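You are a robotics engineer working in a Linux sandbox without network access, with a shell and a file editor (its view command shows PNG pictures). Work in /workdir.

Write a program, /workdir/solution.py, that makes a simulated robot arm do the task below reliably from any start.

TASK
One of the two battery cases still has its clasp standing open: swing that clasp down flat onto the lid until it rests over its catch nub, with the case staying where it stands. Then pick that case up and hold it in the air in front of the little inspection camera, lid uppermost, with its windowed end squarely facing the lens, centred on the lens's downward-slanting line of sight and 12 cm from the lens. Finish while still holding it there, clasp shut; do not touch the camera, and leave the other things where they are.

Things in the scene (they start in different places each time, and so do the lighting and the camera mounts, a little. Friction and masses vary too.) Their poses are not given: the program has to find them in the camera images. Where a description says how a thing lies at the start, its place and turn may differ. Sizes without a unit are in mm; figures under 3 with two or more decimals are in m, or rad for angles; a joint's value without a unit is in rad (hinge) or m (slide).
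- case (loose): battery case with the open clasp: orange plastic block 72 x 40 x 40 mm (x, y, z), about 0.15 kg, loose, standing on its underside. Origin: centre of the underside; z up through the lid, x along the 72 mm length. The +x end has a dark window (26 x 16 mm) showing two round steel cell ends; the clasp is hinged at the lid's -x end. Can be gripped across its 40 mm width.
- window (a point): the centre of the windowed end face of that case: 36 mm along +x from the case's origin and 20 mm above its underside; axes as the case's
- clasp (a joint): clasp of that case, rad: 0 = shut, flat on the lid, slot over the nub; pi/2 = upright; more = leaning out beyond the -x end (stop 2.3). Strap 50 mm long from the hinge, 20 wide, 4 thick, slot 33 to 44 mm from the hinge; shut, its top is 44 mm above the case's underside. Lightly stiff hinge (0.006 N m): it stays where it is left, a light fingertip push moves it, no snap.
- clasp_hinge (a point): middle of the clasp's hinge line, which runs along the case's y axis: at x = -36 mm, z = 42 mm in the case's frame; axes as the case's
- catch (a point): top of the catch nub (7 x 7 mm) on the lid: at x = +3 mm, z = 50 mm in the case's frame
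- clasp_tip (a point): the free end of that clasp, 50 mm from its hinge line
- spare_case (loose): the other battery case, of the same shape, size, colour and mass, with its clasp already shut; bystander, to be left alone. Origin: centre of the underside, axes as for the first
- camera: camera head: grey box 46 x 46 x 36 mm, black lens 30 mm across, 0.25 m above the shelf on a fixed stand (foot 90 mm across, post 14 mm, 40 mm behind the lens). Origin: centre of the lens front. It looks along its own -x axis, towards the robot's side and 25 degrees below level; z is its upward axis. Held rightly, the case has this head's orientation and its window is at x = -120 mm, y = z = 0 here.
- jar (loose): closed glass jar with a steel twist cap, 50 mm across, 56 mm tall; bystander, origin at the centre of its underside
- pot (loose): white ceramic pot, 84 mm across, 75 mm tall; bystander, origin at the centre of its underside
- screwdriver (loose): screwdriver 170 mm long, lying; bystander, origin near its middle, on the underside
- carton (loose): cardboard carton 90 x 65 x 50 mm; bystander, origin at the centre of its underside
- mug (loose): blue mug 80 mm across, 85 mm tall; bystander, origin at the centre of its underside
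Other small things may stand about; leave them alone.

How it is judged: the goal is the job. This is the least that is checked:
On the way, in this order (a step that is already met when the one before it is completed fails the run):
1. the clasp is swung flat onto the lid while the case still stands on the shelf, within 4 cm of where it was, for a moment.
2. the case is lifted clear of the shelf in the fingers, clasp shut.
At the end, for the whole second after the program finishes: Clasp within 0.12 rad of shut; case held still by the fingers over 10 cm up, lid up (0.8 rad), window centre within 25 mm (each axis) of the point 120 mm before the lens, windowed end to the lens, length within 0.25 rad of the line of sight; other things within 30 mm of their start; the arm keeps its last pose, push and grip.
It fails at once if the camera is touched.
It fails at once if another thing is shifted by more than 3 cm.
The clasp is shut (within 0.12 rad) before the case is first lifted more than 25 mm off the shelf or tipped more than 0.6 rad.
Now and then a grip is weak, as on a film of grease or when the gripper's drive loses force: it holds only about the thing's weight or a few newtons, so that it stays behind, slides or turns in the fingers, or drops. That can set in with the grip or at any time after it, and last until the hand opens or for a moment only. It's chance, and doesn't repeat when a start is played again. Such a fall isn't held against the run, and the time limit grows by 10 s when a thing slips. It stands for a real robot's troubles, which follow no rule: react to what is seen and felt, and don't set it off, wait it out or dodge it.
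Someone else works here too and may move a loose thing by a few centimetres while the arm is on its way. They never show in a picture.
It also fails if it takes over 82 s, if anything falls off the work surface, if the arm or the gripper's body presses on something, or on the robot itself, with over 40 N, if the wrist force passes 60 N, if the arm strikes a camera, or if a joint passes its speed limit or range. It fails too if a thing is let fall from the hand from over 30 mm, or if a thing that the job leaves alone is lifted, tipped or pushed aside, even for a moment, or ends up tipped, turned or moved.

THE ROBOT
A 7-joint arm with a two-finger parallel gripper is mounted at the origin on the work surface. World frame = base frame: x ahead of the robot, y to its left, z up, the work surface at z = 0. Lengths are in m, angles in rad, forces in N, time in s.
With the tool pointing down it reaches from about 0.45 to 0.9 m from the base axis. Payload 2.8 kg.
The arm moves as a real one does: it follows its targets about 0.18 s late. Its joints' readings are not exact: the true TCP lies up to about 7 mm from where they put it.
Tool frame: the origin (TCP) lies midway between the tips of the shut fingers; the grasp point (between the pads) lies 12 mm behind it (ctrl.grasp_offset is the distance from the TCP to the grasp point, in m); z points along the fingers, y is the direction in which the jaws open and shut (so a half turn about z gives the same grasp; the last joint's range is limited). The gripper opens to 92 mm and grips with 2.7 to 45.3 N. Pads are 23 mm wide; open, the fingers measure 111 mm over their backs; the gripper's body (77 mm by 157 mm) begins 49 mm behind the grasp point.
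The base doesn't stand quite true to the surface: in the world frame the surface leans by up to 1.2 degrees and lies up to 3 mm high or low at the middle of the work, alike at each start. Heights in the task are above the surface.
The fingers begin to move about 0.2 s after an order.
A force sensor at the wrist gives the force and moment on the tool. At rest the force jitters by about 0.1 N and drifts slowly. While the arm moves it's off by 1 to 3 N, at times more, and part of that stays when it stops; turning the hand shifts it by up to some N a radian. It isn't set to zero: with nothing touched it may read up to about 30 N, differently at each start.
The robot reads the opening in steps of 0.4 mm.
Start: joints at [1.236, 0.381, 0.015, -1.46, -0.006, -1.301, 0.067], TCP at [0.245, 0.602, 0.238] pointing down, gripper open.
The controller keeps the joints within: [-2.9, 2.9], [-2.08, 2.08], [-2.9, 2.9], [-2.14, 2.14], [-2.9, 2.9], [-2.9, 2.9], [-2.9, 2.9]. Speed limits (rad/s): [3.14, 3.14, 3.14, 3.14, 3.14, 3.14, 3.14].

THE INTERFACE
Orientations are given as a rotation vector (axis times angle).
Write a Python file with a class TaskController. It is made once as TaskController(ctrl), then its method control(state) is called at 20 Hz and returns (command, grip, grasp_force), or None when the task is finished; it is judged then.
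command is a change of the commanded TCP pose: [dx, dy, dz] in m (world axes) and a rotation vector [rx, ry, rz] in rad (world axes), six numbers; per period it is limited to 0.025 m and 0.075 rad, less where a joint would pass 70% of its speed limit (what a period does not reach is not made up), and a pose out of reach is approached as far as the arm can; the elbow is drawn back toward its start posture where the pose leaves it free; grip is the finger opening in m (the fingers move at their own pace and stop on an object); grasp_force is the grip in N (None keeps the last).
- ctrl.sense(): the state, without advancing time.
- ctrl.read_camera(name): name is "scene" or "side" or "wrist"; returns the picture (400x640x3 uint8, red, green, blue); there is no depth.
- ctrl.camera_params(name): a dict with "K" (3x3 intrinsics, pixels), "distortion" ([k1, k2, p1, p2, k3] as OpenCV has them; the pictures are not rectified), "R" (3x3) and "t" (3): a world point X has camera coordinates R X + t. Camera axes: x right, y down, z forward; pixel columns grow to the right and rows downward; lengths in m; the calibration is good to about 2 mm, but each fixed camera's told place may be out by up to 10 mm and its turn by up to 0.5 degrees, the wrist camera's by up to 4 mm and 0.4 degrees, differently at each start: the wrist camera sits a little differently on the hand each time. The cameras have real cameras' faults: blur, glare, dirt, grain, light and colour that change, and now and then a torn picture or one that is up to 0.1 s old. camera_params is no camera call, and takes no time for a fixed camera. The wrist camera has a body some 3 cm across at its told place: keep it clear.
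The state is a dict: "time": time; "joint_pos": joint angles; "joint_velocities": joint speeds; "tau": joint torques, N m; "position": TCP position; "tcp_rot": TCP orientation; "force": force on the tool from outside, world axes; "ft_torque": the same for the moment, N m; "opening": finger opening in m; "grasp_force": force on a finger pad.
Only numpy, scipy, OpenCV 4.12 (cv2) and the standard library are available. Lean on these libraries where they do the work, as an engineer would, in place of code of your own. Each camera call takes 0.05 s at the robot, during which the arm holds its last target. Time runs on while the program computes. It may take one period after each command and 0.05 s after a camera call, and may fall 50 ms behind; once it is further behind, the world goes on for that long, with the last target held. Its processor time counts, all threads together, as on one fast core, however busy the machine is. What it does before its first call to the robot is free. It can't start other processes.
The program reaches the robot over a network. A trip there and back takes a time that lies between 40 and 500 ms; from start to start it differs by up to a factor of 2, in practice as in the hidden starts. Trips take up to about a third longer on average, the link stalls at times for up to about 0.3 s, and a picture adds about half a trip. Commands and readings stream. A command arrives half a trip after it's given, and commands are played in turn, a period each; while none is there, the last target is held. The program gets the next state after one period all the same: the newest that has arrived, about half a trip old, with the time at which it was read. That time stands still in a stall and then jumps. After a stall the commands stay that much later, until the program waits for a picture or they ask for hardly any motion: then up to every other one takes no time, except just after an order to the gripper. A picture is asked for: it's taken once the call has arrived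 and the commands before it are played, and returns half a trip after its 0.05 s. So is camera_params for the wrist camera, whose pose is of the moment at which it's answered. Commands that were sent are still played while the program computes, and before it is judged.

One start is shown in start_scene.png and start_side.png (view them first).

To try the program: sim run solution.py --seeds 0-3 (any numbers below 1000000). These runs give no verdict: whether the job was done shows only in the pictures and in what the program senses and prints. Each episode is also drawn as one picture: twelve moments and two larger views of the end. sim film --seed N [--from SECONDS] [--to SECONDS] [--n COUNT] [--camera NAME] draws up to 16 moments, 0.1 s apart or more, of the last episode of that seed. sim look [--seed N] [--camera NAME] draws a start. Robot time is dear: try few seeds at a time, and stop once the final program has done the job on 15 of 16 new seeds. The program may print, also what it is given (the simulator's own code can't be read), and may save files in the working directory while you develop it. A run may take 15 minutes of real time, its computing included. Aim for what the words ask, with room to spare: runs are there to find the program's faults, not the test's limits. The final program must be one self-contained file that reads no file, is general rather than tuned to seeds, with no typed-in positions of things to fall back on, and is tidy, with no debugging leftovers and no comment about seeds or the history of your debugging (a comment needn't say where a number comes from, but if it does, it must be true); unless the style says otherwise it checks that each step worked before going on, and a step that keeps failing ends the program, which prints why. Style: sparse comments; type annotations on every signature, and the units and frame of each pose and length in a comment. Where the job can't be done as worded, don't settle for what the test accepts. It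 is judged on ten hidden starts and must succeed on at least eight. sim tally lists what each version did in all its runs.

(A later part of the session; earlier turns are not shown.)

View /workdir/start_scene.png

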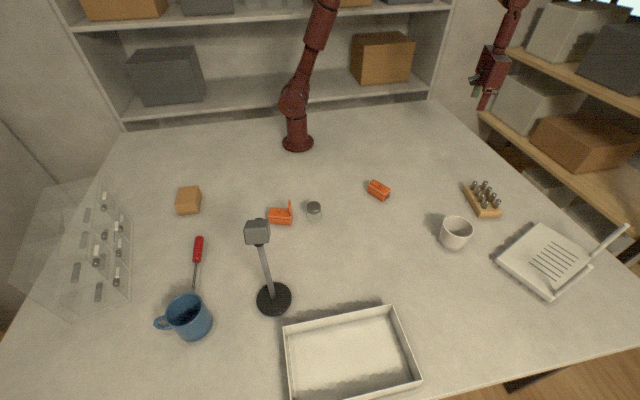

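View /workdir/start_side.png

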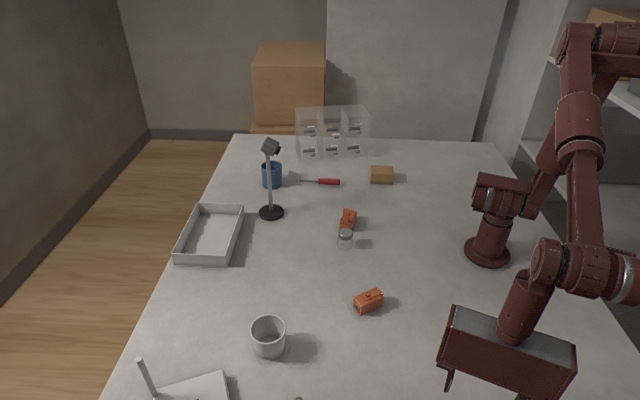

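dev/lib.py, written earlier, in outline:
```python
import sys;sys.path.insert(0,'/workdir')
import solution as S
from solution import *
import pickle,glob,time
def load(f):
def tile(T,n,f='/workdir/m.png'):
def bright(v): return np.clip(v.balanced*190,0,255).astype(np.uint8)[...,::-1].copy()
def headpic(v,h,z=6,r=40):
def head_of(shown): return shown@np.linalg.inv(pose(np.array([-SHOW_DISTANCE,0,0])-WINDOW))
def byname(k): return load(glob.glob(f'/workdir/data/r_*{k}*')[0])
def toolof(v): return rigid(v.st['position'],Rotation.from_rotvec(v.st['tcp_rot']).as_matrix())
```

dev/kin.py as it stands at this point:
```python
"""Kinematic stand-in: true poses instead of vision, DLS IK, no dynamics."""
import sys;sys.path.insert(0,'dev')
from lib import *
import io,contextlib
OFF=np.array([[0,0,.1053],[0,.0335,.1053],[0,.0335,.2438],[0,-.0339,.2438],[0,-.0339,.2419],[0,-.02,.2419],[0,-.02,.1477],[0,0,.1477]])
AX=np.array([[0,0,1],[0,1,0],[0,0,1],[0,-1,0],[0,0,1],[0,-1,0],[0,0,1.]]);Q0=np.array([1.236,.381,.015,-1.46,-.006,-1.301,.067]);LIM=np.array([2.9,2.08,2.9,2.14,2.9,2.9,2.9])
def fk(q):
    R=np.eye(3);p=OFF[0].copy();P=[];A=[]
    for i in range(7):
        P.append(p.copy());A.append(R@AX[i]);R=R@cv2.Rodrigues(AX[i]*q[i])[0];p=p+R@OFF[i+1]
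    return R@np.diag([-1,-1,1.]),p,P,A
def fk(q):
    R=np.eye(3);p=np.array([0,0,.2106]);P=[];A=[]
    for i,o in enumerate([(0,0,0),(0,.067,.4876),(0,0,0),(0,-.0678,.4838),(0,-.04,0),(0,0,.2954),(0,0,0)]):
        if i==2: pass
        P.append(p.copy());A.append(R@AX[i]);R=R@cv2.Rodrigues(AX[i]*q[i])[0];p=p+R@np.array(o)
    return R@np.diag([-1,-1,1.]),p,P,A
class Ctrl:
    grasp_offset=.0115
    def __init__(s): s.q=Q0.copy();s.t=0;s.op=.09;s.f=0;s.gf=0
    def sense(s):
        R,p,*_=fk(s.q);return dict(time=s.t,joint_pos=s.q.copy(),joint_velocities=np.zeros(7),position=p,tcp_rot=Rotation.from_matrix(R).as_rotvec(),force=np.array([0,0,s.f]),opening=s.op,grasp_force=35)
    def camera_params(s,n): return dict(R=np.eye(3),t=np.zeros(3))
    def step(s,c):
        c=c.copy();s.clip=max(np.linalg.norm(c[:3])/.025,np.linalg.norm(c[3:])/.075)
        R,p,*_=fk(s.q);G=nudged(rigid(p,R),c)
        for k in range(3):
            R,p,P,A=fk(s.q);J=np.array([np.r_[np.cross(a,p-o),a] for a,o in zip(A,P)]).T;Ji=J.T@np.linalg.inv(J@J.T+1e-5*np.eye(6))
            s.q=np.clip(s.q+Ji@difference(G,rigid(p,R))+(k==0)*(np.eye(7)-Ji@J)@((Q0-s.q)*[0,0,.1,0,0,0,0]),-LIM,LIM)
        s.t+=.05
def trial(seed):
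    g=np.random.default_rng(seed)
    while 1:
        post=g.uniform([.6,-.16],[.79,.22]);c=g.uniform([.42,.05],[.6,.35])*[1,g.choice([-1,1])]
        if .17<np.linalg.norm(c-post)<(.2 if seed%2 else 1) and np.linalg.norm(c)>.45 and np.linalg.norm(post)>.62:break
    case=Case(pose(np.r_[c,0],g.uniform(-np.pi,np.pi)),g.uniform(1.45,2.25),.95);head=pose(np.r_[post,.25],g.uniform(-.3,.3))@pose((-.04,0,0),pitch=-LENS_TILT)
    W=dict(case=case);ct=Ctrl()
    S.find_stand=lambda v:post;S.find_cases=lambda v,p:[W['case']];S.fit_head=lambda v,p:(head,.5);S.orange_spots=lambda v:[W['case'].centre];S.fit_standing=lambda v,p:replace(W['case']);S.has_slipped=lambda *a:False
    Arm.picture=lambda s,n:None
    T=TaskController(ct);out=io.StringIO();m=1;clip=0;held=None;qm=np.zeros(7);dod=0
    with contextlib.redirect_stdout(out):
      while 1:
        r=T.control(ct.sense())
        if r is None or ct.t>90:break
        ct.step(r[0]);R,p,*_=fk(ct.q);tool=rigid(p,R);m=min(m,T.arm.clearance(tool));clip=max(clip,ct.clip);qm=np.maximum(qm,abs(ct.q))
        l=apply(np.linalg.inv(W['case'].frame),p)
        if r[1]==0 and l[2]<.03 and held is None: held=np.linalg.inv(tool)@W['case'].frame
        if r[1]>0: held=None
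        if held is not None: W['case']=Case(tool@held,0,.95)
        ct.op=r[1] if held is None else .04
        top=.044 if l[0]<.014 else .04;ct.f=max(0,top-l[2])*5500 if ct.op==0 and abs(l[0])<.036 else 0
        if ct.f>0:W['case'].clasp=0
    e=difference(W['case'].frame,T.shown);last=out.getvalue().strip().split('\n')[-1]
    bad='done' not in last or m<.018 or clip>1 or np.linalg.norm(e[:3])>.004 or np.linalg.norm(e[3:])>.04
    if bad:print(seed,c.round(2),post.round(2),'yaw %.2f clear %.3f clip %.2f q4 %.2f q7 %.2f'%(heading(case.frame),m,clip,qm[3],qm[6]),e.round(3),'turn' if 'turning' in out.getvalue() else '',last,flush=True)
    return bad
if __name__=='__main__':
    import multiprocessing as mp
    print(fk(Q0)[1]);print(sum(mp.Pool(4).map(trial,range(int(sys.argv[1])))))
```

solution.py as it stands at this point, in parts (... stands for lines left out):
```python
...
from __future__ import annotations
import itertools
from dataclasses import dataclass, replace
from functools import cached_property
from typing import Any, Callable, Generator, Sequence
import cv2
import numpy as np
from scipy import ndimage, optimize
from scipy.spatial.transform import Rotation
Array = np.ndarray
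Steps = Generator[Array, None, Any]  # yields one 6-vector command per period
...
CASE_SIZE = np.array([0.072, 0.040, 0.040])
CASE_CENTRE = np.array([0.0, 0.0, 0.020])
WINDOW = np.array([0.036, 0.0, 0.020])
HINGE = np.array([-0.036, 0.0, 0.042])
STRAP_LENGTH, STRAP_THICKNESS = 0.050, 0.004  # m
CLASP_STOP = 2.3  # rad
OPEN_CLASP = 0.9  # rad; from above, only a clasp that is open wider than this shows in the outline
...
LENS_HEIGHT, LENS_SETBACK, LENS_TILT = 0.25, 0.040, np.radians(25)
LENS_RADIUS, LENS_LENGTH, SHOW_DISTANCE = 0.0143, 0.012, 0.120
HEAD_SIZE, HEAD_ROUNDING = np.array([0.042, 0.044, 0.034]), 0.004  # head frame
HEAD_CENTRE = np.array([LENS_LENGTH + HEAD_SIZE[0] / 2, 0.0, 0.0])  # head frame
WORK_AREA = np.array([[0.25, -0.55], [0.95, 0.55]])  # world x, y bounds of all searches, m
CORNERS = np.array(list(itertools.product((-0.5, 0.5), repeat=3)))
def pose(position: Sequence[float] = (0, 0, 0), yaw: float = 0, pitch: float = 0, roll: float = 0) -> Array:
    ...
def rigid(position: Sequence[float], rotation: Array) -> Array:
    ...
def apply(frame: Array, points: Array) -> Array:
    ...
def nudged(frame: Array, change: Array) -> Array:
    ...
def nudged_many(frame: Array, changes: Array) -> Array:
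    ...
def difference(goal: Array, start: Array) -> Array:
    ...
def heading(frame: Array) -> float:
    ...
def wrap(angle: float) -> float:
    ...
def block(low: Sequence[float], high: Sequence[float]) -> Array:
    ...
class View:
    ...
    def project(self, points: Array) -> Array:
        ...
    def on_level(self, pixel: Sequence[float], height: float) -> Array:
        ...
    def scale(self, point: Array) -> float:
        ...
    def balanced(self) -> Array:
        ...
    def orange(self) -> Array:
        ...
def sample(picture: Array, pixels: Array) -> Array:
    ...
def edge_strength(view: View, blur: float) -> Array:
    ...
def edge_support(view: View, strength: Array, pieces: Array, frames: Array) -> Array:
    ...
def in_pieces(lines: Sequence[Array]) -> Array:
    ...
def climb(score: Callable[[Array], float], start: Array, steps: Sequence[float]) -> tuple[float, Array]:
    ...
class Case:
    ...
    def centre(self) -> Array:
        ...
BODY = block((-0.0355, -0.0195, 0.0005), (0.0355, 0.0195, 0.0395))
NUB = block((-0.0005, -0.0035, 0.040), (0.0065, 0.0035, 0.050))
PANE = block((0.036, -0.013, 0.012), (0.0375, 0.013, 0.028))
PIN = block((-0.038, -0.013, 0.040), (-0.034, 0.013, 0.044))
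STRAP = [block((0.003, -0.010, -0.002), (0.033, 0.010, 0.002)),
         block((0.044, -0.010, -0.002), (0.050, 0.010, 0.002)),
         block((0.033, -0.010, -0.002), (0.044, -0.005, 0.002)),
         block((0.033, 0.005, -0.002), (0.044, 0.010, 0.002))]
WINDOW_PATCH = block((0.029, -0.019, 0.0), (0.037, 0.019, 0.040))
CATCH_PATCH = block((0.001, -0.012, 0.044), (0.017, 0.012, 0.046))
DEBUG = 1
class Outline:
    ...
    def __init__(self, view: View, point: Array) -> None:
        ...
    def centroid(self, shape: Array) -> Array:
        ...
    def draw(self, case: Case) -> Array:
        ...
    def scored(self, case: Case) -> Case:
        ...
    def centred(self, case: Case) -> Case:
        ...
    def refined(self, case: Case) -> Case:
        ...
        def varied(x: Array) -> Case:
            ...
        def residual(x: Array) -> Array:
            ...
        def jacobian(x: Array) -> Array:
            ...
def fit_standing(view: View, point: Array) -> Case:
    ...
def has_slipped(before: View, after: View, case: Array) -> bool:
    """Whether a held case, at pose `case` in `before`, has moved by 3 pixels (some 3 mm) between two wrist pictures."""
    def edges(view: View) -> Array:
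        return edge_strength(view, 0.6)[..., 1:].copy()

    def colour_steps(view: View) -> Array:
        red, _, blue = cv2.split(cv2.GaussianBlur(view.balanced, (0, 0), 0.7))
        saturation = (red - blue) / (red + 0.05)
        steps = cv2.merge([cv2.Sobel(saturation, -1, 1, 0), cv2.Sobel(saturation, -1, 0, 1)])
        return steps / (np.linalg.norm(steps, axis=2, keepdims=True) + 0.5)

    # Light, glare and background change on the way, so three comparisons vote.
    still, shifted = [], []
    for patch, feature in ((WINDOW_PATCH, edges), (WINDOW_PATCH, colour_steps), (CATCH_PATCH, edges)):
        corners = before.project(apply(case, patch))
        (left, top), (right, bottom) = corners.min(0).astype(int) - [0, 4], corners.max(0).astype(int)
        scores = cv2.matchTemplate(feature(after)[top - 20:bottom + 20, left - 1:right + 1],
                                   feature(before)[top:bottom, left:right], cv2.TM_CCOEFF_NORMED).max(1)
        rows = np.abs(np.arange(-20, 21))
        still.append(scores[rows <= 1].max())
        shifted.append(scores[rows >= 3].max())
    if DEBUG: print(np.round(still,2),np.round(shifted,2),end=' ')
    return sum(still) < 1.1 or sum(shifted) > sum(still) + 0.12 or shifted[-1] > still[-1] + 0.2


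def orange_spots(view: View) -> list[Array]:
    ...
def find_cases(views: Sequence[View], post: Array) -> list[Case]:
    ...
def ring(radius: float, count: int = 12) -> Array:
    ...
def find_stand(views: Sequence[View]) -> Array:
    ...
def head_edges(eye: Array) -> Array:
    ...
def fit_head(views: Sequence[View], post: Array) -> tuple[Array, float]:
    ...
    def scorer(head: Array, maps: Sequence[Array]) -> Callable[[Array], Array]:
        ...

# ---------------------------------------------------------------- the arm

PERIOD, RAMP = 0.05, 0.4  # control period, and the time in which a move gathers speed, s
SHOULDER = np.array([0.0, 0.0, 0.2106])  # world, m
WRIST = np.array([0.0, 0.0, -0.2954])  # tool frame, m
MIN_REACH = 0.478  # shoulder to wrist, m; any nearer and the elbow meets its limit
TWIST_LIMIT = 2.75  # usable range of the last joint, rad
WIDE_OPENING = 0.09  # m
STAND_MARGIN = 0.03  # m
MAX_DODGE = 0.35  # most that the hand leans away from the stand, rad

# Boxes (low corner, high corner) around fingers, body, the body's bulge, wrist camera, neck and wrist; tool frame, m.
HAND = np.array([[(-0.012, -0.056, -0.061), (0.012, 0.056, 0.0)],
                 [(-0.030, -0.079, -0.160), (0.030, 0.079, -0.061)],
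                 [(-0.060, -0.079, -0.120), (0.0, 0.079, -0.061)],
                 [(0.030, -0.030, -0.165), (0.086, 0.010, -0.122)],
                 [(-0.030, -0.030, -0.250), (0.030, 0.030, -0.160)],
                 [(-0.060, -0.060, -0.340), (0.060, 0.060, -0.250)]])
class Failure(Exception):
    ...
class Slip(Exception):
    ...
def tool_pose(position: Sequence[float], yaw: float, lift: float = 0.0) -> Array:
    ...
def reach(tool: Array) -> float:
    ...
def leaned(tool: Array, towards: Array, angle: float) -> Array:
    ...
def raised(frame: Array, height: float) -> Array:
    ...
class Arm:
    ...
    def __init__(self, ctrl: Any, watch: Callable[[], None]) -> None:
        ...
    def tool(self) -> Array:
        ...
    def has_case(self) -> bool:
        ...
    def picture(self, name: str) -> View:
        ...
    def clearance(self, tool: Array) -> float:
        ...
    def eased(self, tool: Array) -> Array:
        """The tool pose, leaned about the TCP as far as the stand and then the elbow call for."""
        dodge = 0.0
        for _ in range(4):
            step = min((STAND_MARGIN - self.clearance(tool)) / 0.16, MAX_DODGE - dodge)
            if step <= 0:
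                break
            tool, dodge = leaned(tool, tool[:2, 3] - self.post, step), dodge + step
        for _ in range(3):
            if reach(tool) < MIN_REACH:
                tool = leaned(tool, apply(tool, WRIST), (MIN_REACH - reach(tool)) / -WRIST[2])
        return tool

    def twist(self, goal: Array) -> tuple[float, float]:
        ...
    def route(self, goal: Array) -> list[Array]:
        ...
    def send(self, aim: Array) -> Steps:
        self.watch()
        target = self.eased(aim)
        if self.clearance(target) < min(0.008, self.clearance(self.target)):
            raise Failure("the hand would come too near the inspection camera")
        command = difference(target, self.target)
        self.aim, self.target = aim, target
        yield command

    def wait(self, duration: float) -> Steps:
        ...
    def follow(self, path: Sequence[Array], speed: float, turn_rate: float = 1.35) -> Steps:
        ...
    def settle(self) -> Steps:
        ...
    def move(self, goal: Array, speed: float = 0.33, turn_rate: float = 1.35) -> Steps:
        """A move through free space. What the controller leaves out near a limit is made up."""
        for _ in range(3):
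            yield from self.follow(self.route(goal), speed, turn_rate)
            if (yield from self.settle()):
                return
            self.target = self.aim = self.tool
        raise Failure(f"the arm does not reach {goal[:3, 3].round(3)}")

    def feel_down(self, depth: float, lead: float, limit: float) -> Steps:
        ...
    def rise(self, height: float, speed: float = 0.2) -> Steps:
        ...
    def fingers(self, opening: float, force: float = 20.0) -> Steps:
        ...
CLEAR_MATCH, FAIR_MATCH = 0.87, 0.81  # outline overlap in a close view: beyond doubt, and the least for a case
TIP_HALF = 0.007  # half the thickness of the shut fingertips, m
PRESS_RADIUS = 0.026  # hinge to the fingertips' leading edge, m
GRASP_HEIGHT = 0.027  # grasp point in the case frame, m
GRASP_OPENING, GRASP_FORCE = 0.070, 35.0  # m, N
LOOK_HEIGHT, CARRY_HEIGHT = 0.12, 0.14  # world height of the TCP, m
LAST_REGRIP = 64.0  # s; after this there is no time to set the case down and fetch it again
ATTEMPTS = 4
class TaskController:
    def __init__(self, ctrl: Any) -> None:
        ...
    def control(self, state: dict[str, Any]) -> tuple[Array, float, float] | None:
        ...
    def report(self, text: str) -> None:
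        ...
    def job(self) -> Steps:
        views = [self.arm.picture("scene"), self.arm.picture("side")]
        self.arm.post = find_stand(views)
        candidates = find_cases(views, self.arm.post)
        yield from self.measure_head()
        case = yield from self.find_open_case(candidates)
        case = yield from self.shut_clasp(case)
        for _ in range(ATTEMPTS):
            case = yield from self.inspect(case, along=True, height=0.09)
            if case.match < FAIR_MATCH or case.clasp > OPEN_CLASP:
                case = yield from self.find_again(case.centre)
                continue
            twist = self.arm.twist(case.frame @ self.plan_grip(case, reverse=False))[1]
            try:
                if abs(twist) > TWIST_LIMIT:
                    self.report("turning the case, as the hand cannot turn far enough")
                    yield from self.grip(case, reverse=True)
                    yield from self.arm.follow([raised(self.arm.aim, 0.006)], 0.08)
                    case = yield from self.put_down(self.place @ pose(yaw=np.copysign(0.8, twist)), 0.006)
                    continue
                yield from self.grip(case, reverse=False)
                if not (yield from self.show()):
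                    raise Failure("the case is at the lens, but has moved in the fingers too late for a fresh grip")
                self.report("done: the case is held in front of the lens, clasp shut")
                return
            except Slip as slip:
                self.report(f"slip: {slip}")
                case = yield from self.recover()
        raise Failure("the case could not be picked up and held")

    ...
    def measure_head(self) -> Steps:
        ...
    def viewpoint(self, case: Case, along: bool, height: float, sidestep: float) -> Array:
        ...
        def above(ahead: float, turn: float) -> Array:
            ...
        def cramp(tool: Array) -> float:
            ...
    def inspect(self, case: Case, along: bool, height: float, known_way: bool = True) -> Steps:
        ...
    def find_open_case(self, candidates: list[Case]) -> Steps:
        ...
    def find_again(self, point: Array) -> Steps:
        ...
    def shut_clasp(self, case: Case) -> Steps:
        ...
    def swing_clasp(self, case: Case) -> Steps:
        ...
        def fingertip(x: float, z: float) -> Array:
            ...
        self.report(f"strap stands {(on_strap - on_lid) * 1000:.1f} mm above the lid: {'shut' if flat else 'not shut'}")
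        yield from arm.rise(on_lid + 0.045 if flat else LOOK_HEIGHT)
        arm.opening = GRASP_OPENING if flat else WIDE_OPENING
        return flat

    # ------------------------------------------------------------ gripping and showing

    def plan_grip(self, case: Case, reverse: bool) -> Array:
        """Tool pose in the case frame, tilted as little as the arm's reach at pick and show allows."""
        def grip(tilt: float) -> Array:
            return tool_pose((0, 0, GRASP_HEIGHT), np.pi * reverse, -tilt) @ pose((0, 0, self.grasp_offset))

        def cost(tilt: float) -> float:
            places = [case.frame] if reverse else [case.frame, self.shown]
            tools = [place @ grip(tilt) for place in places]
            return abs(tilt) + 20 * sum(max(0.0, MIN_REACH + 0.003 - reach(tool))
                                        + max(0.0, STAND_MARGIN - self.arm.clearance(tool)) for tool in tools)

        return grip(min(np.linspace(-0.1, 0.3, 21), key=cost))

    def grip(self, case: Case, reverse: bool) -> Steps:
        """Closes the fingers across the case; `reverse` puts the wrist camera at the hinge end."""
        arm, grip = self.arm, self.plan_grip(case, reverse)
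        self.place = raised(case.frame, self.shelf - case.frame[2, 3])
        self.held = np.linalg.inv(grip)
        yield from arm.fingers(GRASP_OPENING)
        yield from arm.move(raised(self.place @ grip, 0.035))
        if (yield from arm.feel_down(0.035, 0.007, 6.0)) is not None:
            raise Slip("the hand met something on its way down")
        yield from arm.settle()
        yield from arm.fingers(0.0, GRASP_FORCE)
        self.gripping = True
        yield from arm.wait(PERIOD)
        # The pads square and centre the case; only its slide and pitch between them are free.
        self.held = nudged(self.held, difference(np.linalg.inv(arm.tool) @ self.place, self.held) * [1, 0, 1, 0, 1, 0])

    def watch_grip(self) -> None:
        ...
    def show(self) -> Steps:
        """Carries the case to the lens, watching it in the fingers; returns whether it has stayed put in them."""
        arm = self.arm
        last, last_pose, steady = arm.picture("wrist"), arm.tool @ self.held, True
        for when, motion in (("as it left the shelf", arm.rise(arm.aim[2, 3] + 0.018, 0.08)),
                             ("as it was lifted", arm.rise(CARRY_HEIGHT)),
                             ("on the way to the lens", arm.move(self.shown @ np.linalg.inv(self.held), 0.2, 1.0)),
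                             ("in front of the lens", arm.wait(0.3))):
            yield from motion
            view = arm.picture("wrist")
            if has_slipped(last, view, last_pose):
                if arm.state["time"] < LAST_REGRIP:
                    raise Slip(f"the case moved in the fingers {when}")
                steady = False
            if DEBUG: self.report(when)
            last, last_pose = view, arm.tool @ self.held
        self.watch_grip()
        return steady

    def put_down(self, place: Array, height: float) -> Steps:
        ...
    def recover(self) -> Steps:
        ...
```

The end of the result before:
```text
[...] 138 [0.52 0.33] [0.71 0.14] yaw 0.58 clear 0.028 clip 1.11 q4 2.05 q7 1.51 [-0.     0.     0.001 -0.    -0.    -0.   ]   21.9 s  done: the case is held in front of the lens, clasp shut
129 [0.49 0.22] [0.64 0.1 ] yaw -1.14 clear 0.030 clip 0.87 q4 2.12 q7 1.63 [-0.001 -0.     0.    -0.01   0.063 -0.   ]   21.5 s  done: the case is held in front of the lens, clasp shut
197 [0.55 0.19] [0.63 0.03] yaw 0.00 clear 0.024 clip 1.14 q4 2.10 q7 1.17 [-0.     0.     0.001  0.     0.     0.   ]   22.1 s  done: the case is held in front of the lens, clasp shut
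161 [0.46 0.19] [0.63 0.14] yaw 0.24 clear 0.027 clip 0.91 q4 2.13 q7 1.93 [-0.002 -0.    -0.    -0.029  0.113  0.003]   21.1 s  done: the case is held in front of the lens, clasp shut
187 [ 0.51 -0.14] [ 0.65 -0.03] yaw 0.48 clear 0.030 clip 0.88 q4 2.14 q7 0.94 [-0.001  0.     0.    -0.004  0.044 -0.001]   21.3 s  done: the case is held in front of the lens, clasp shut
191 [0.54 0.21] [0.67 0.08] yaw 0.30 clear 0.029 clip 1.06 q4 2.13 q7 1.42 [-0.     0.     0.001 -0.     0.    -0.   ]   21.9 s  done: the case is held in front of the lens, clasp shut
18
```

```bash
cd /workdir; python3 - <<'E'
s=open('dev/p2.py').read()
s=s.replace('''        self.aim, self.target = aim, target
        yield command
''','''        self.aim, self.target = aim, target
        parts = 1 + int(np.linalg.norm(command[3:]) / MAX_TURN)
        yield from [command / parts] * parts
''')
s=s.replace("TWIST_LIMIT = ","MAX_TURN = 0.074  # per period, rad\nTWIST_LIMIT = ")
a=s.index("            twist = self.arm.twist(case.frame @ self.plan");b=s.index('                if not (yield from self.show')
s=s[:a]+'''            turn = self.turn_needed(case.frame)
            try:
                if turn:
                    self.report(f"turning the case by {turn:.1f} rad, to a heading that the hand can take it from")
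                    yield from self.grip(case, reverse=abs(self.arm.twist(self.arm.aim)[1]) > 0 and
                                         self.arm.aim[:3, 0] @ case.frame[:3, 0] < 0)
                    yield from self.arm.follow([raised(self.arm.aim, 0.006)], 0.08)
                    case = yield from self.put_down(self.place @ pose(yaw=turn), 0.006)
                    continue
                yield from self.grip(case, reverse=False)
'''+s[b:]
s=s.replace('''reverse=abs(self.arm.twist(self.arm.aim)[1]) > 0 and
                                         self.arm.aim''','reverse=self.arm.aim')
s=s.replace('''    def plan_grip(self, case: Case, reverse: bool) -> Array:
        """Tool pose in the case frame, tilted as little as the arm's reach at pick and show allows."""''','''    def turn_needed(self, place: Array) -> float:
        """Turn (rad) that a case standing at a pose needs for the hand to take it squarely to the lens; mostly 0."""
        def strain(turn: float) -> float:
            turned = place @ pose(yaw=turn)
            picking = self.arm.eased(turned @ self.plan_grip(turned, reverse=False))
            showing = self.shown @ np.linalg.inv(turned) @ picking
            askew = np.linalg.norm(difference(self.arm.eased(showing), showing))
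            return max(askew / 0.08, abs(self.arm.twist(picking)[1]) / TWIST_LIMIT)

        if strain(0.0) <= 1:
            return 0.0
        reverse = self.arm.aim[:3, 0] @ place[:3, 0] < 0
        twist = self.arm.twist(place @ self.plan_grip(place, reverse))[1]
        turns = [turn for turn in (0.0, -0.7, 0.7, -1.2, 1.2, -1.7, 1.7) if abs(twist - turn) < TWIST_LIMIT]
        return min(turns, key=lambda turn: max(strain(turn), 0.85) + 0.03 * abs(turn), default=0.0)

    def plan_grip(self, place: Array, reverse: bool) -> Array:
        """Tool pose in the frame of a case standing at a pose, tilted as little as reach and the stand allow."""''')
s=s.replace("places = [case.frame] if reverse else [case.frame, self.shown]\n            tools = [place @ grip(tilt) for place in places]","tools = [place @ grip(tilt)] if reverse else [place @ grip(tilt), self.shown @ grip(tilt)]")
s=s.replace("self.plan_grip(case, reverse)","self.plan_grip(case.frame, reverse)")
open('dev/p2.py','w').write(s)
E
cat dev/p1.py dev/p2.py > solution.py; sed -i 's/e\[3:\])>.04/e[3:])>.07 or out.getvalue().count("turning")>1/; s/^    return bad/    return np.array([bad,"turning" in out.getvalue()])*1/' dev/kin.py; OMP_NUM_THREADS=1 python3 dev/kin.py 400
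```

```text
[0.245  0.6019 0.2383]
5 [0.45 0.17] [0.64 0.15] yaw -2.68 clear 0.030 clip 0.89 q4 2.14 q7 2.42 [-0.     0.001 -0.003  0.046  0.068  0.029] turn  32.1 s  done: the case is held in front of the lens, clasp shut
34 [ 0.46 -0.25] [0.6  0.17] yaw 1.81 clear 0.077 clip 0.87 q4 2.14 q7 2.20 [-0.002  0.007  0.001  0.009  0.003  0.004]   29.3 s  done: the case is held in front of the lens, clasp shut
121 [0.59 0.18] [ 0.63 -0.01] yaw -1.39 clear 0.023 clip 0.95 q4 2.12 q7 1.71 [-0.001 -0.     0.    -0.004  0.075 -0.   ]   21.8 s  done: the case is held in front of the lens, clasp shut
199 [ 0.47 -0.22] [ 0.63 -0.12] yaw 2.73 clear 0.030 clip 0.90 q4 2.14 q7 2.37 [ 0.001  0.003 -0.002 -0.001  0.002 -0.001] turn  40.0 s  done: the case is held in front of the lens, clasp shut
251 [ 0.47 -0.09] [ 0.63 -0.16] yaw 0.20 clear 0.030 clip 0.92 q4 2.12 q7 1.48 [-0.001  0.001  0.     0.041  0.068  0.003]   21.6 s  done: the case is held in front of the lens, clasp shut
229 [0.52 0.19] [0.7  0.15] yaw 2.89 clear 0.014 clip 0.88 q4 2.10 q7 2.44 [-0.    -0.     0.001 -0.    -0.    -0.   ]   23.3 s  done: the case is held in front of the lens, clasp shut
286 [0.43 0.14] [0.68 0.13] yaw 2.28 clear 0.082 clip 0.87 q4 2.14 q7 1.90 [ 0.006  0.003  0.008 -0.026 -0.007 -0.016]   27.5 s  giving up: the arm does not reach [0.504 0.159 0.18 ]
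297 [0.56 0.16] [0.74 0.13] yaw -3.07 clear 0.009 clip 0.90 q4 1.94 q7 1.27 [-0.008  0.034 -0.166  0.663  0.019 -2.989]    6.1 s  giving up: the hand would come too near the inspection camera
377 [ 0.48 -0.06] [ 0.66 -0.09] yaw 2.90 clear 0.017 clip 0.89 q4 2.14 q7 2.22 [ 0.002  0.001 -0.001 -0.044  0.05  -0.024] turn  32.9 s  done: the case is held in front of the lens, clasp shut
388 [ 0.56 -0.11] [0.64 0.17] yaw 2.80 clear 0.067 clip 0.89 q4 2.14 q7 2.22 [ 0.002  0.001 -0.     0.002 -0.003 -0.   ] turn  36.9 s  giving up: the arm does not reach [0.463 0.213 0.18 ]
342 [ 0.44 -0.09] [0.71 0.02] yaw 2.06 clear 0.089 clip 0.87 q4 2.14 q7 2.24 [ 0.009  0.003  0.011 -0.002 -0.015 -0.004]   27.7 s  giving up: the arm does not reach [0.542 0.07  0.18 ]
347 [0.46 0.11] [0.62 0.  ] yaw 3.13 clear 0.028 clip 0.89 q4 2.14 q7 1.62 [ 0.001  0.007 -0.002  0.009  0.004  0.004] turn  39.5 s  done: the case is held in front of the lens, clasp shut
[12 51]
```

```bash
cd /workdir; python3 - <<'E'
s=open('dev/p2.py').read()
s=s.replace('''        for _ in range(3):
            yield from self.follow(self.route(goal), speed, turn_rate)
            if (yield from self.settle()):
                return
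            self.target = self.aim = self.tool
''','''        for attempt in range(3):
            yield from self.follow(self.route(goal), speed, turn_rate)
            if (yield from self.settle()):
                return
            miss = difference(self.target, self.tool)
            self.target = self.aim = self.tool
            if attempt > 0 and np.linalg.norm(miss[:3]) < 0.008 and np.linalg.norm(miss[3:]) < 0.08:
                return
''').replace("min(0.008, self.clearance","min(0.005, self.clearance")
open('dev/p2.py','w').write(s)
E
cat dev/p1.py dev/p2.py > solution.py
for w in "left the shelf" "on the way"; do cat solution.py dev/trace.py > inject.py; cat >> inject.py <<E

_Traced = TaskController
class TaskController(_Traced):
    _until = None
    def report(self, text):
        super().report(text)
        if "$w" in text and self._until is None: self._until = self.arm.state['time'] + 0.5
    def control(self, state):
        out = super().control(state)
        if out is not None and self._until is not None and state['time'] < self._until: return out[0] * 0 + out[0], 0.05, out[2]
        return out
E
sim run inject.py --seeds 9; done
```

```text
seed 9: ran (79.87 s, 1.41 s of it while the program computed)
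  peaks (forces smoothed over 0.04 s; joint_speed as a share of its limit): {'wrist_N': 23.28, 'joint_speed': 0.45}; upsets: ['case was moved 22 mm at 7.9 s']
  printed:
      6.3 s  lens at [0.618 0.052 0.252], yaw 0.20, edge support 0.48
    /workdir/data/r_2201789_574.pkl
      9.0 s  case at [ 0.442  0.268 -0.007], yaw 2.36, clasp 2.09, match 0.92
     18.8 s  strap stands 4.5 mm above the lid: shut
     22.9 s  case at [ 0.443  0.272 -0.006], yaw 2.36, clasp 0.00, match 0.95
    [0.86 0.95 0.99] [0.48 0.33 0.54]  30.8 s  as it left the shelf
     31.3 s  slip: the grip is down to 0.0 N
     46.5 s  case at [ 0.447  0.274 -0.007], yaw 2.40, clasp 0.00, match 0.93
     49.4 s  case at [ 0.447  0.27  -0.006], yaw 2.40, clasp 0.00, match 0.93
     59.2 s  strap stands 4.5 mm above the lid: shut
     63.2 s  case at [ 0.448  0.274 -0.006], yaw 2.40, clasp 0.00, match 0.95
    [0.85 0.94 0.98] [0.46 0.34 0.5 ]  70.9 s  as it left the shelf
    [0.73 0.91 0.97] [0.46 0.35 0.52]  72.9 s  as it was lifted
    [0.81 0.57 0.51] [0.58 0.4  0.48]  76.8 s  on the way to the lens
    [0.99 1.   0.99] [0.55 0.4  0.67]  77.5 s  in front of the lens
     77.5 s  done: the case is held in front of the lens, clasp shut
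seed 9 drawn, picture: /workdir/pics/film_25_9.png
1 run
seed 9: ran (70.57 s, 1.41 s of it while the program computed)
  peaks (forces smoothed over 0.04 s; joint_speed as a share of its limit): {'wrist_N': 12.14, 'joint_speed': 0.55}; upsets: ['case was moved 22 mm at 8.0 s']
  printed:
      6.2 s  lens at [0.618 0.052 0.252], yaw 0.20, edge support 0.48
    /workdir/data/r_2203077_574.pkl
      9.1 s  case at [ 0.442  0.268 -0.007], yaw 2.36, clasp 2.08, match 0.92
     19.0 s  strap stands 4.5 mm above the lid: shut
     23.0 s  case at [ 0.444  0.271 -0.006], yaw 2.36, clasp 0.00, match 0.95
    [0.86 0.94 0.99] [0.5  0.36 0.56]  30.9 s  as it left the shelf
    [0.77 0.9  0.97] [0.47 0.3  0.57]  32.9 s  as it was lifted
    [0.79 0.7  0.52] [0.57 0.37 0.48]  36.7 s  on the way to the lens
    [0.25 0.12 0.04] [0.38 0.41 0.42]  37.5 s  slip: the case moved in the fingers in front of the lens
     60.0 s  case at [ 0.42   0.126 -0.017], yaw -0.33, clasp 0.00, match 0.44
     61.8 s  case at [ 0.417  0.132 -0.02 ], yaw -1.59, clasp 0.00, match 0.46
     66.7 s  case at [ 0.415  0.144 -0.011], yaw 1.28, clasp 0.00, match 0.56
     68.2 s  case at [ 0.418  0.142 -0.014], yaw 1.25, clasp 0.00, match 0.50
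     68.2 s  giving up: the case is not to be found standing on its underside
seed 9 drawn, picture: /workdir/pics/film_26_9.png
1 run
```

```bash
cd /workdir; python3 - <<'E'
import sys;sys.path.insert(0,'dev')
from lib import *
V,log,*_=load(-1);print([(v.name,round(v.st['time'],1)) for v in V])
tile([bright(v) for v in V[9:]][:9],3)
for s,t in log[::6]:
    if 36<s['time']<58: print('%.1f'%s['time'],s['position'].round(3),'%.4f %.1f'%(s['opening'],s['grasp_force']))
E
```

View /workdir/m.png

```text
[('scene', 0.6), ('side', 1.0), ('wrist', 4.1), ('wrist', 6.2), ('wrist', 9.1), ('wrist', 23.0), ('wrist', 29.4), ('wrist', 30.9), ('wrist', 32.9), ('wrist', 36.7), ('wrist', 37.5), ('wrist', 57.9), ('wrist', 60.0), ('wrist', 61.8), ('scene', 62.3), ('side', 62.7), ('wrist', 66.7), ('wrist', 68.2), ('side', 68.7), ('scene', 69.1)]
36.2 [0.48  0.023 0.182] 0.0399 34.9
37.1 [0.48  0.026 0.181] 0.0399 34.9
37.9 [0.48  0.026 0.182] 0.0502 0.0
38.2 [0.48  0.026 0.182] 0.0380 0.0
38.5 [0.48  0.026 0.182] 0.0004 0.0
38.7 [0.477 0.03  0.179] 0.0004 0.0
39.0 [0.473 0.061 0.174] 0.0004 0.0
39.4 [0.469 0.093 0.169] 0.0004 0.0
39.6 [0.465 0.122 0.164] 0.0004 0.0
40.0 [0.46  0.157 0.158] 0.0004 0.0
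40.3 [0.456 0.191 0.152] 0.0004 0.0
40.5 [0.453 0.223 0.148] 0.0004 0.0
40.8 [0.451 0.25  0.144] 0.0004 0.0
41.1 [0.447 0.27  0.141] 0.0004 0.0
41.5 [0.447 0.268 0.14 ] 0.0004 0.0
41.7 [0.446 0.268 0.14 ] 0.0004 0.0
42.0 [0.447 0.269 0.127] 0.0004 0.0
42.4 [0.446 0.269 0.093] 0.0004 0.0
42.6 [0.447 0.269 0.082] 0.0004 0.0
43.0 [0.447 0.269 0.081] 0.0004 0.0
43.2 [0.447 0.269 0.079] 0.0004 0.0
43.5 [0.447 0.269 0.076] 0.0004 0.0
43.8 [0.447 0.269 0.073] 0.0004 0.0
44.1 [0.447 0.269 0.071] 0.0004 0.0
44.4 [0.447 0.269 0.068] 0.0004 0.0
44.8 [0.447 0.269 0.066] 0.0004 0.0
45.0 [0.447 0.269 0.063] 0.0004 0.0
45.4 [0.447 0.269 0.061] 0.0004 0.0
45.6 [0.447 0.269 0.058] 0.0004 0.0
45.9 [0.447 0.269 0.055] 0.0004 0.0
46.2 [0.447 0.269 0.053] 0.0004 0.0
46.5 [0.447 0.269 0.05 ] 0.0004 0.0
46.8 [0.447 0.269 0.048] 0.0004 0.0
47.1 [0.447 0.269 0.045] 0.0004 0.0
47.5 [0.447 0.269 0.042] 0.0004 0.0
47.7 [0.447 0.269 0.04 ] 0.0004 0.0
48.0 [0.447 0.269 0.037] 0.0004 0.0
48.4 [0.447 0.269 0.034] 0.0004 0.0
48.7 [0.447 0.269 0.032] 0.0004 0.0
49.0 [0.447 0.269 0.029] 0.0004 0.0
49.3 [0.447 0.269 0.026] 0.0004 0.0
49.5 [0.447 0.269 0.024] 0.0004 0.0
49.9 [0.447 0.269 0.021] 0.0004 0.0
50.1 [0.447 0.269 0.019] 0.0004 0.0
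50.4 [0.447 0.269 0.016] 0.0004 0.0
50.7 [0.447 0.269 0.013] 0.0004 0.0
51.0 [0.447 0.269 0.01 ] 0.0004 0.0
51.3 [0.447 0.269 0.008] 0.0004 0.0
51.6 [0.446 0.269 0.008] 0.0004 0.0
52.0 [0.446 0.269 0.008] 0.0004 0.0
52.2 [0.446 0.268 0.008] 0.0303 0.0
52.5 [0.446 0.269 0.009] 0.0697 0.0
52.9 [0.446 0.269 0.009] 0.0701 0.0
53.1 [0.447 0.269 0.02 ] 0.0701 0.0
53.5 [0.447 0.269 0.059] 0.0701 0.0
53.7 [0.447 0.269 0.087] 0.0701 0.0
54.0 [0.446 0.269 0.09 ] 0.0701 0.0
54.3 [0.446 0.269 0.092] 0.0701 0.0
54.6 [0.447 0.269 0.112] 0.0701 0.0
54.9 [0.447 0.269 0.12 ] 0.0701 0.0
55.2 [0.446 0.269 0.12 ] 0.0701 0.0
55.5 [0.444 0.269 0.125] 0.0889 0.0
55.8 [0.439 0.267 0.142] 0.0900 0.0
56.1 [0.432 0.263 0.163] 0.0900 0.0
56.4 [0.425 0.259 0.183] 0.0900 0.0
56.7 [0.419 0.256 0.206] 0.0900 0.0
57.0 [0.413 0.252 0.221] 0.0900 0.0
```

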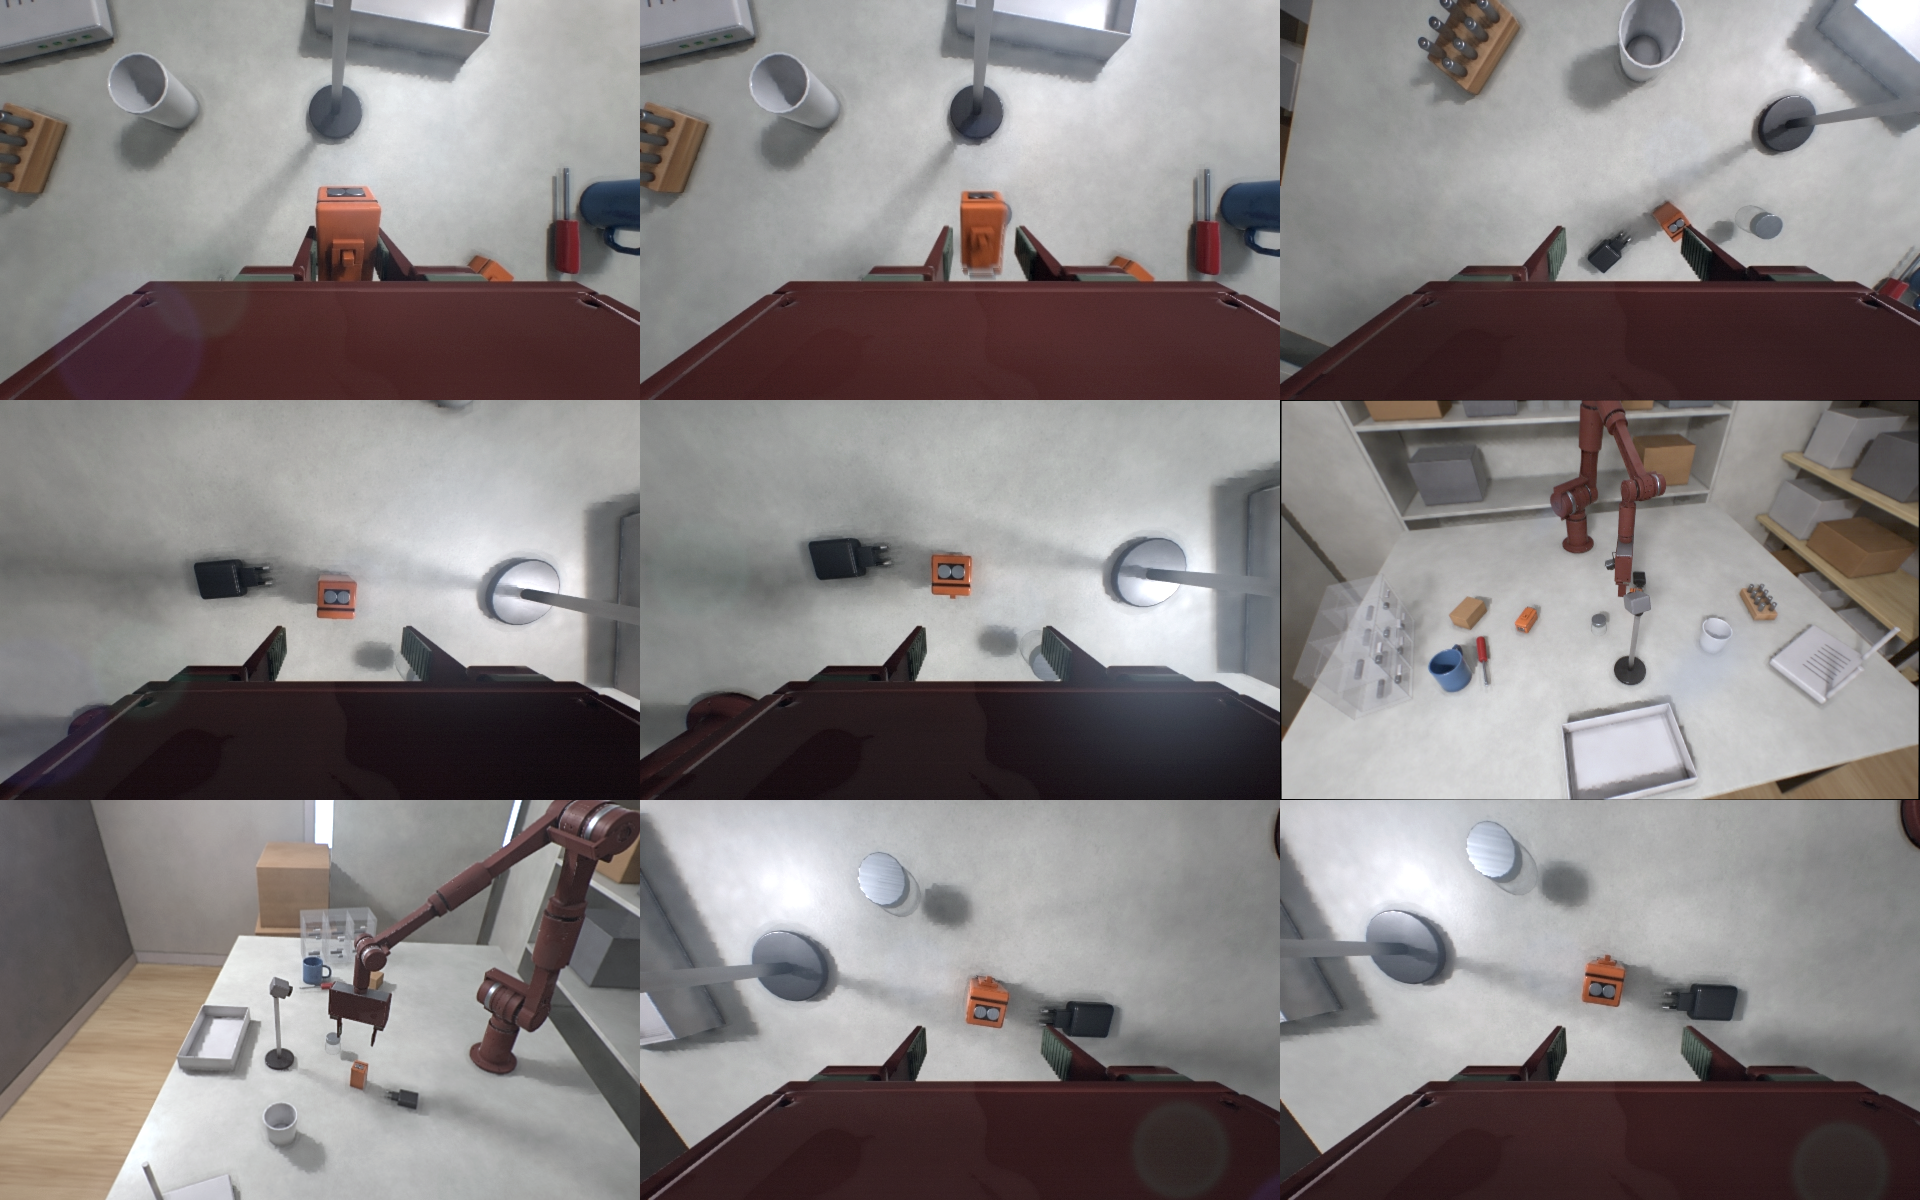

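```bash
cd /workdir; python3 - <<'E'
import sys;sys.path.insert(0,'dev')
from lib import *
T=[]
for i in range(-21,0):
    V,log,rep,shown,post=load(i)
    if 'done' not in rep[-1][1] or len(T)>=12:continue
    h=head_of(shown)
    for v in V[-2:]:
        c=v.project(apply(h,np.array([-.07,0,0])));z=1700/v.scale(h[:3,3]);o=c-240/z
        im=cv2.warpAffine(bright(v),np.array([[z,0,-z*o[0]],[0,z,-z*o[1]]]),(480,480),flags=cv2.INTER_CUBIC)
        cv2.polylines(im,((v.project(apply(h,head_edges(apply(np.linalg.inv(h),v.camera[:3,3]))))-o)*z).astype(np.int32),False,(0,255,0))
        for b in (BODY,PANE):cv2.polylines(im,[cv2.convexHull(((v.project(apply(shown,b))-o)*z).astype(np.int32))],True,(255,255,0))
        T.append(im)
tile(T,4)
E
```

View /workdir/m.png

```bash
cd /workdir; sed -n '/^class TaskController/,/def measure_head/p' dev/p2.py
```

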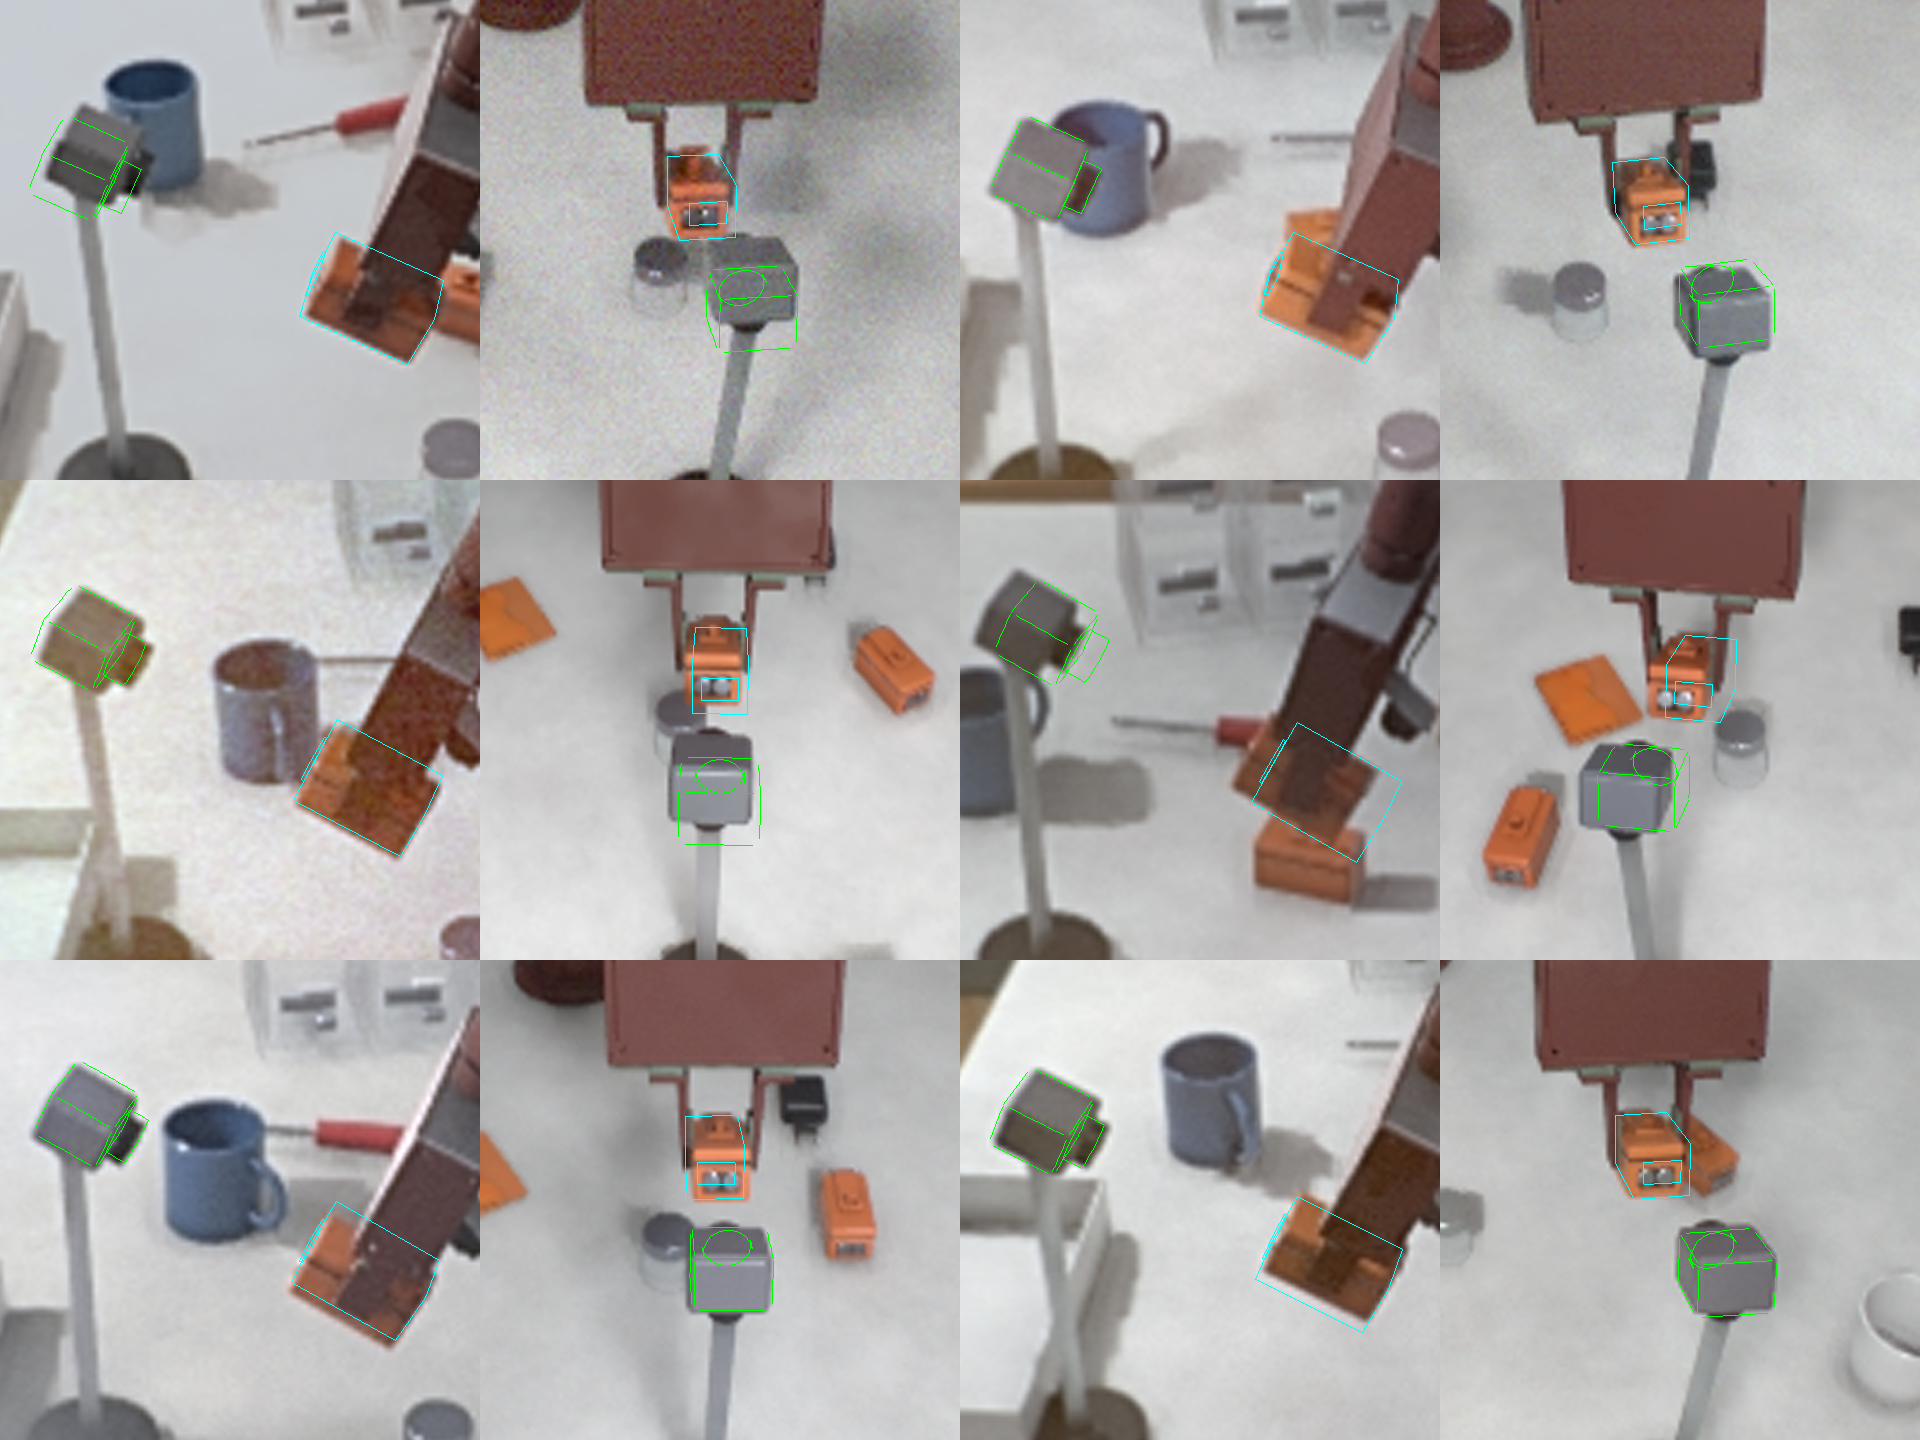

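```text
class TaskController:
    def __init__(self, ctrl: Any) -> None:
        cv2.setNumThreads(1)
        self.arm = Arm(ctrl, self.watch_grip)
        self.grasp_offset = ctrl.grasp_offset  # m
        self.shown = np.eye(4)  # the case's pose in front of the lens
        self.place = np.eye(4)  # the case's pose where it was picked up
        self.shelf = 0.0  # world height of the surface under the case as the fingers find it, m
        self.others: list[Array] = []  # world positions of the other orange things, m
        self.held = np.eye(4)  # the case's pose in the tool frame
        self.gripping = False
        self.steps = self.job()

    def control(self, state: dict[str, Any]) -> tuple[Array, float, float] | None:
        self.arm.state = state
        try:
            return next(self.steps), self.arm.opening, self.arm.grip_force
        except StopIteration:
            return None
        except Failure as failure:
            self.report(f"giving up: {failure}")
            return None

    def report(self, text: str) -> None:
        print(f"{self.arm.state['time']:5.1f} s  {text}")

    def job(self) -> Steps:
        views = [self.arm.picture("scene"), self.arm.picture("side")]
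        self.arm.post = find_stand(views)
        candidates = find_cases(views, self.arm.post)
        yield from self.measure_head()
        case = yield from self.find_open_case(candidates)
        case = yield from self.shut_clasp(case)
        for _ in range(ATTEMPTS):
            case = yield from self.inspect(case, along=True, height=0.09)
            if case.match < FAIR_MATCH or case.clasp > OPEN_CLASP:
                case = yield from self.find_again(case.centre)
                continue
            turn = self.turn_needed(case.frame)
            try:
                if turn:
                    self.report(f"turning the case by {turn:.1f} rad, to a heading that the hand can take it from")
                    yield from self.grip(case, reverse=self.arm.aim[:3, 0] @ case.frame[:3, 0] < 0)
                    yield from self.arm.follow([raised(self.arm.aim, 0.006)], 0.08)
                    case = yield from self.put_down(self.place @ pose(yaw=turn), 0.006)
                    continue
                yield from self.grip(case, reverse=False)
                if not (yield from self.show()):
                    raise Failure("the case is at the lens, but has moved in the fingers too late for a fresh grip")
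                self.report("done: the case is held in front of the lens, clasp shut")
                return
            except Slip as slip:
                self.report(f"slip: {slip}")
                case = yield from self.recover()
        raise Failure("the case could not be picked up and held")

    # ------------------------------------------------------------ looking

    def measure_head(self) -> Steps:
```

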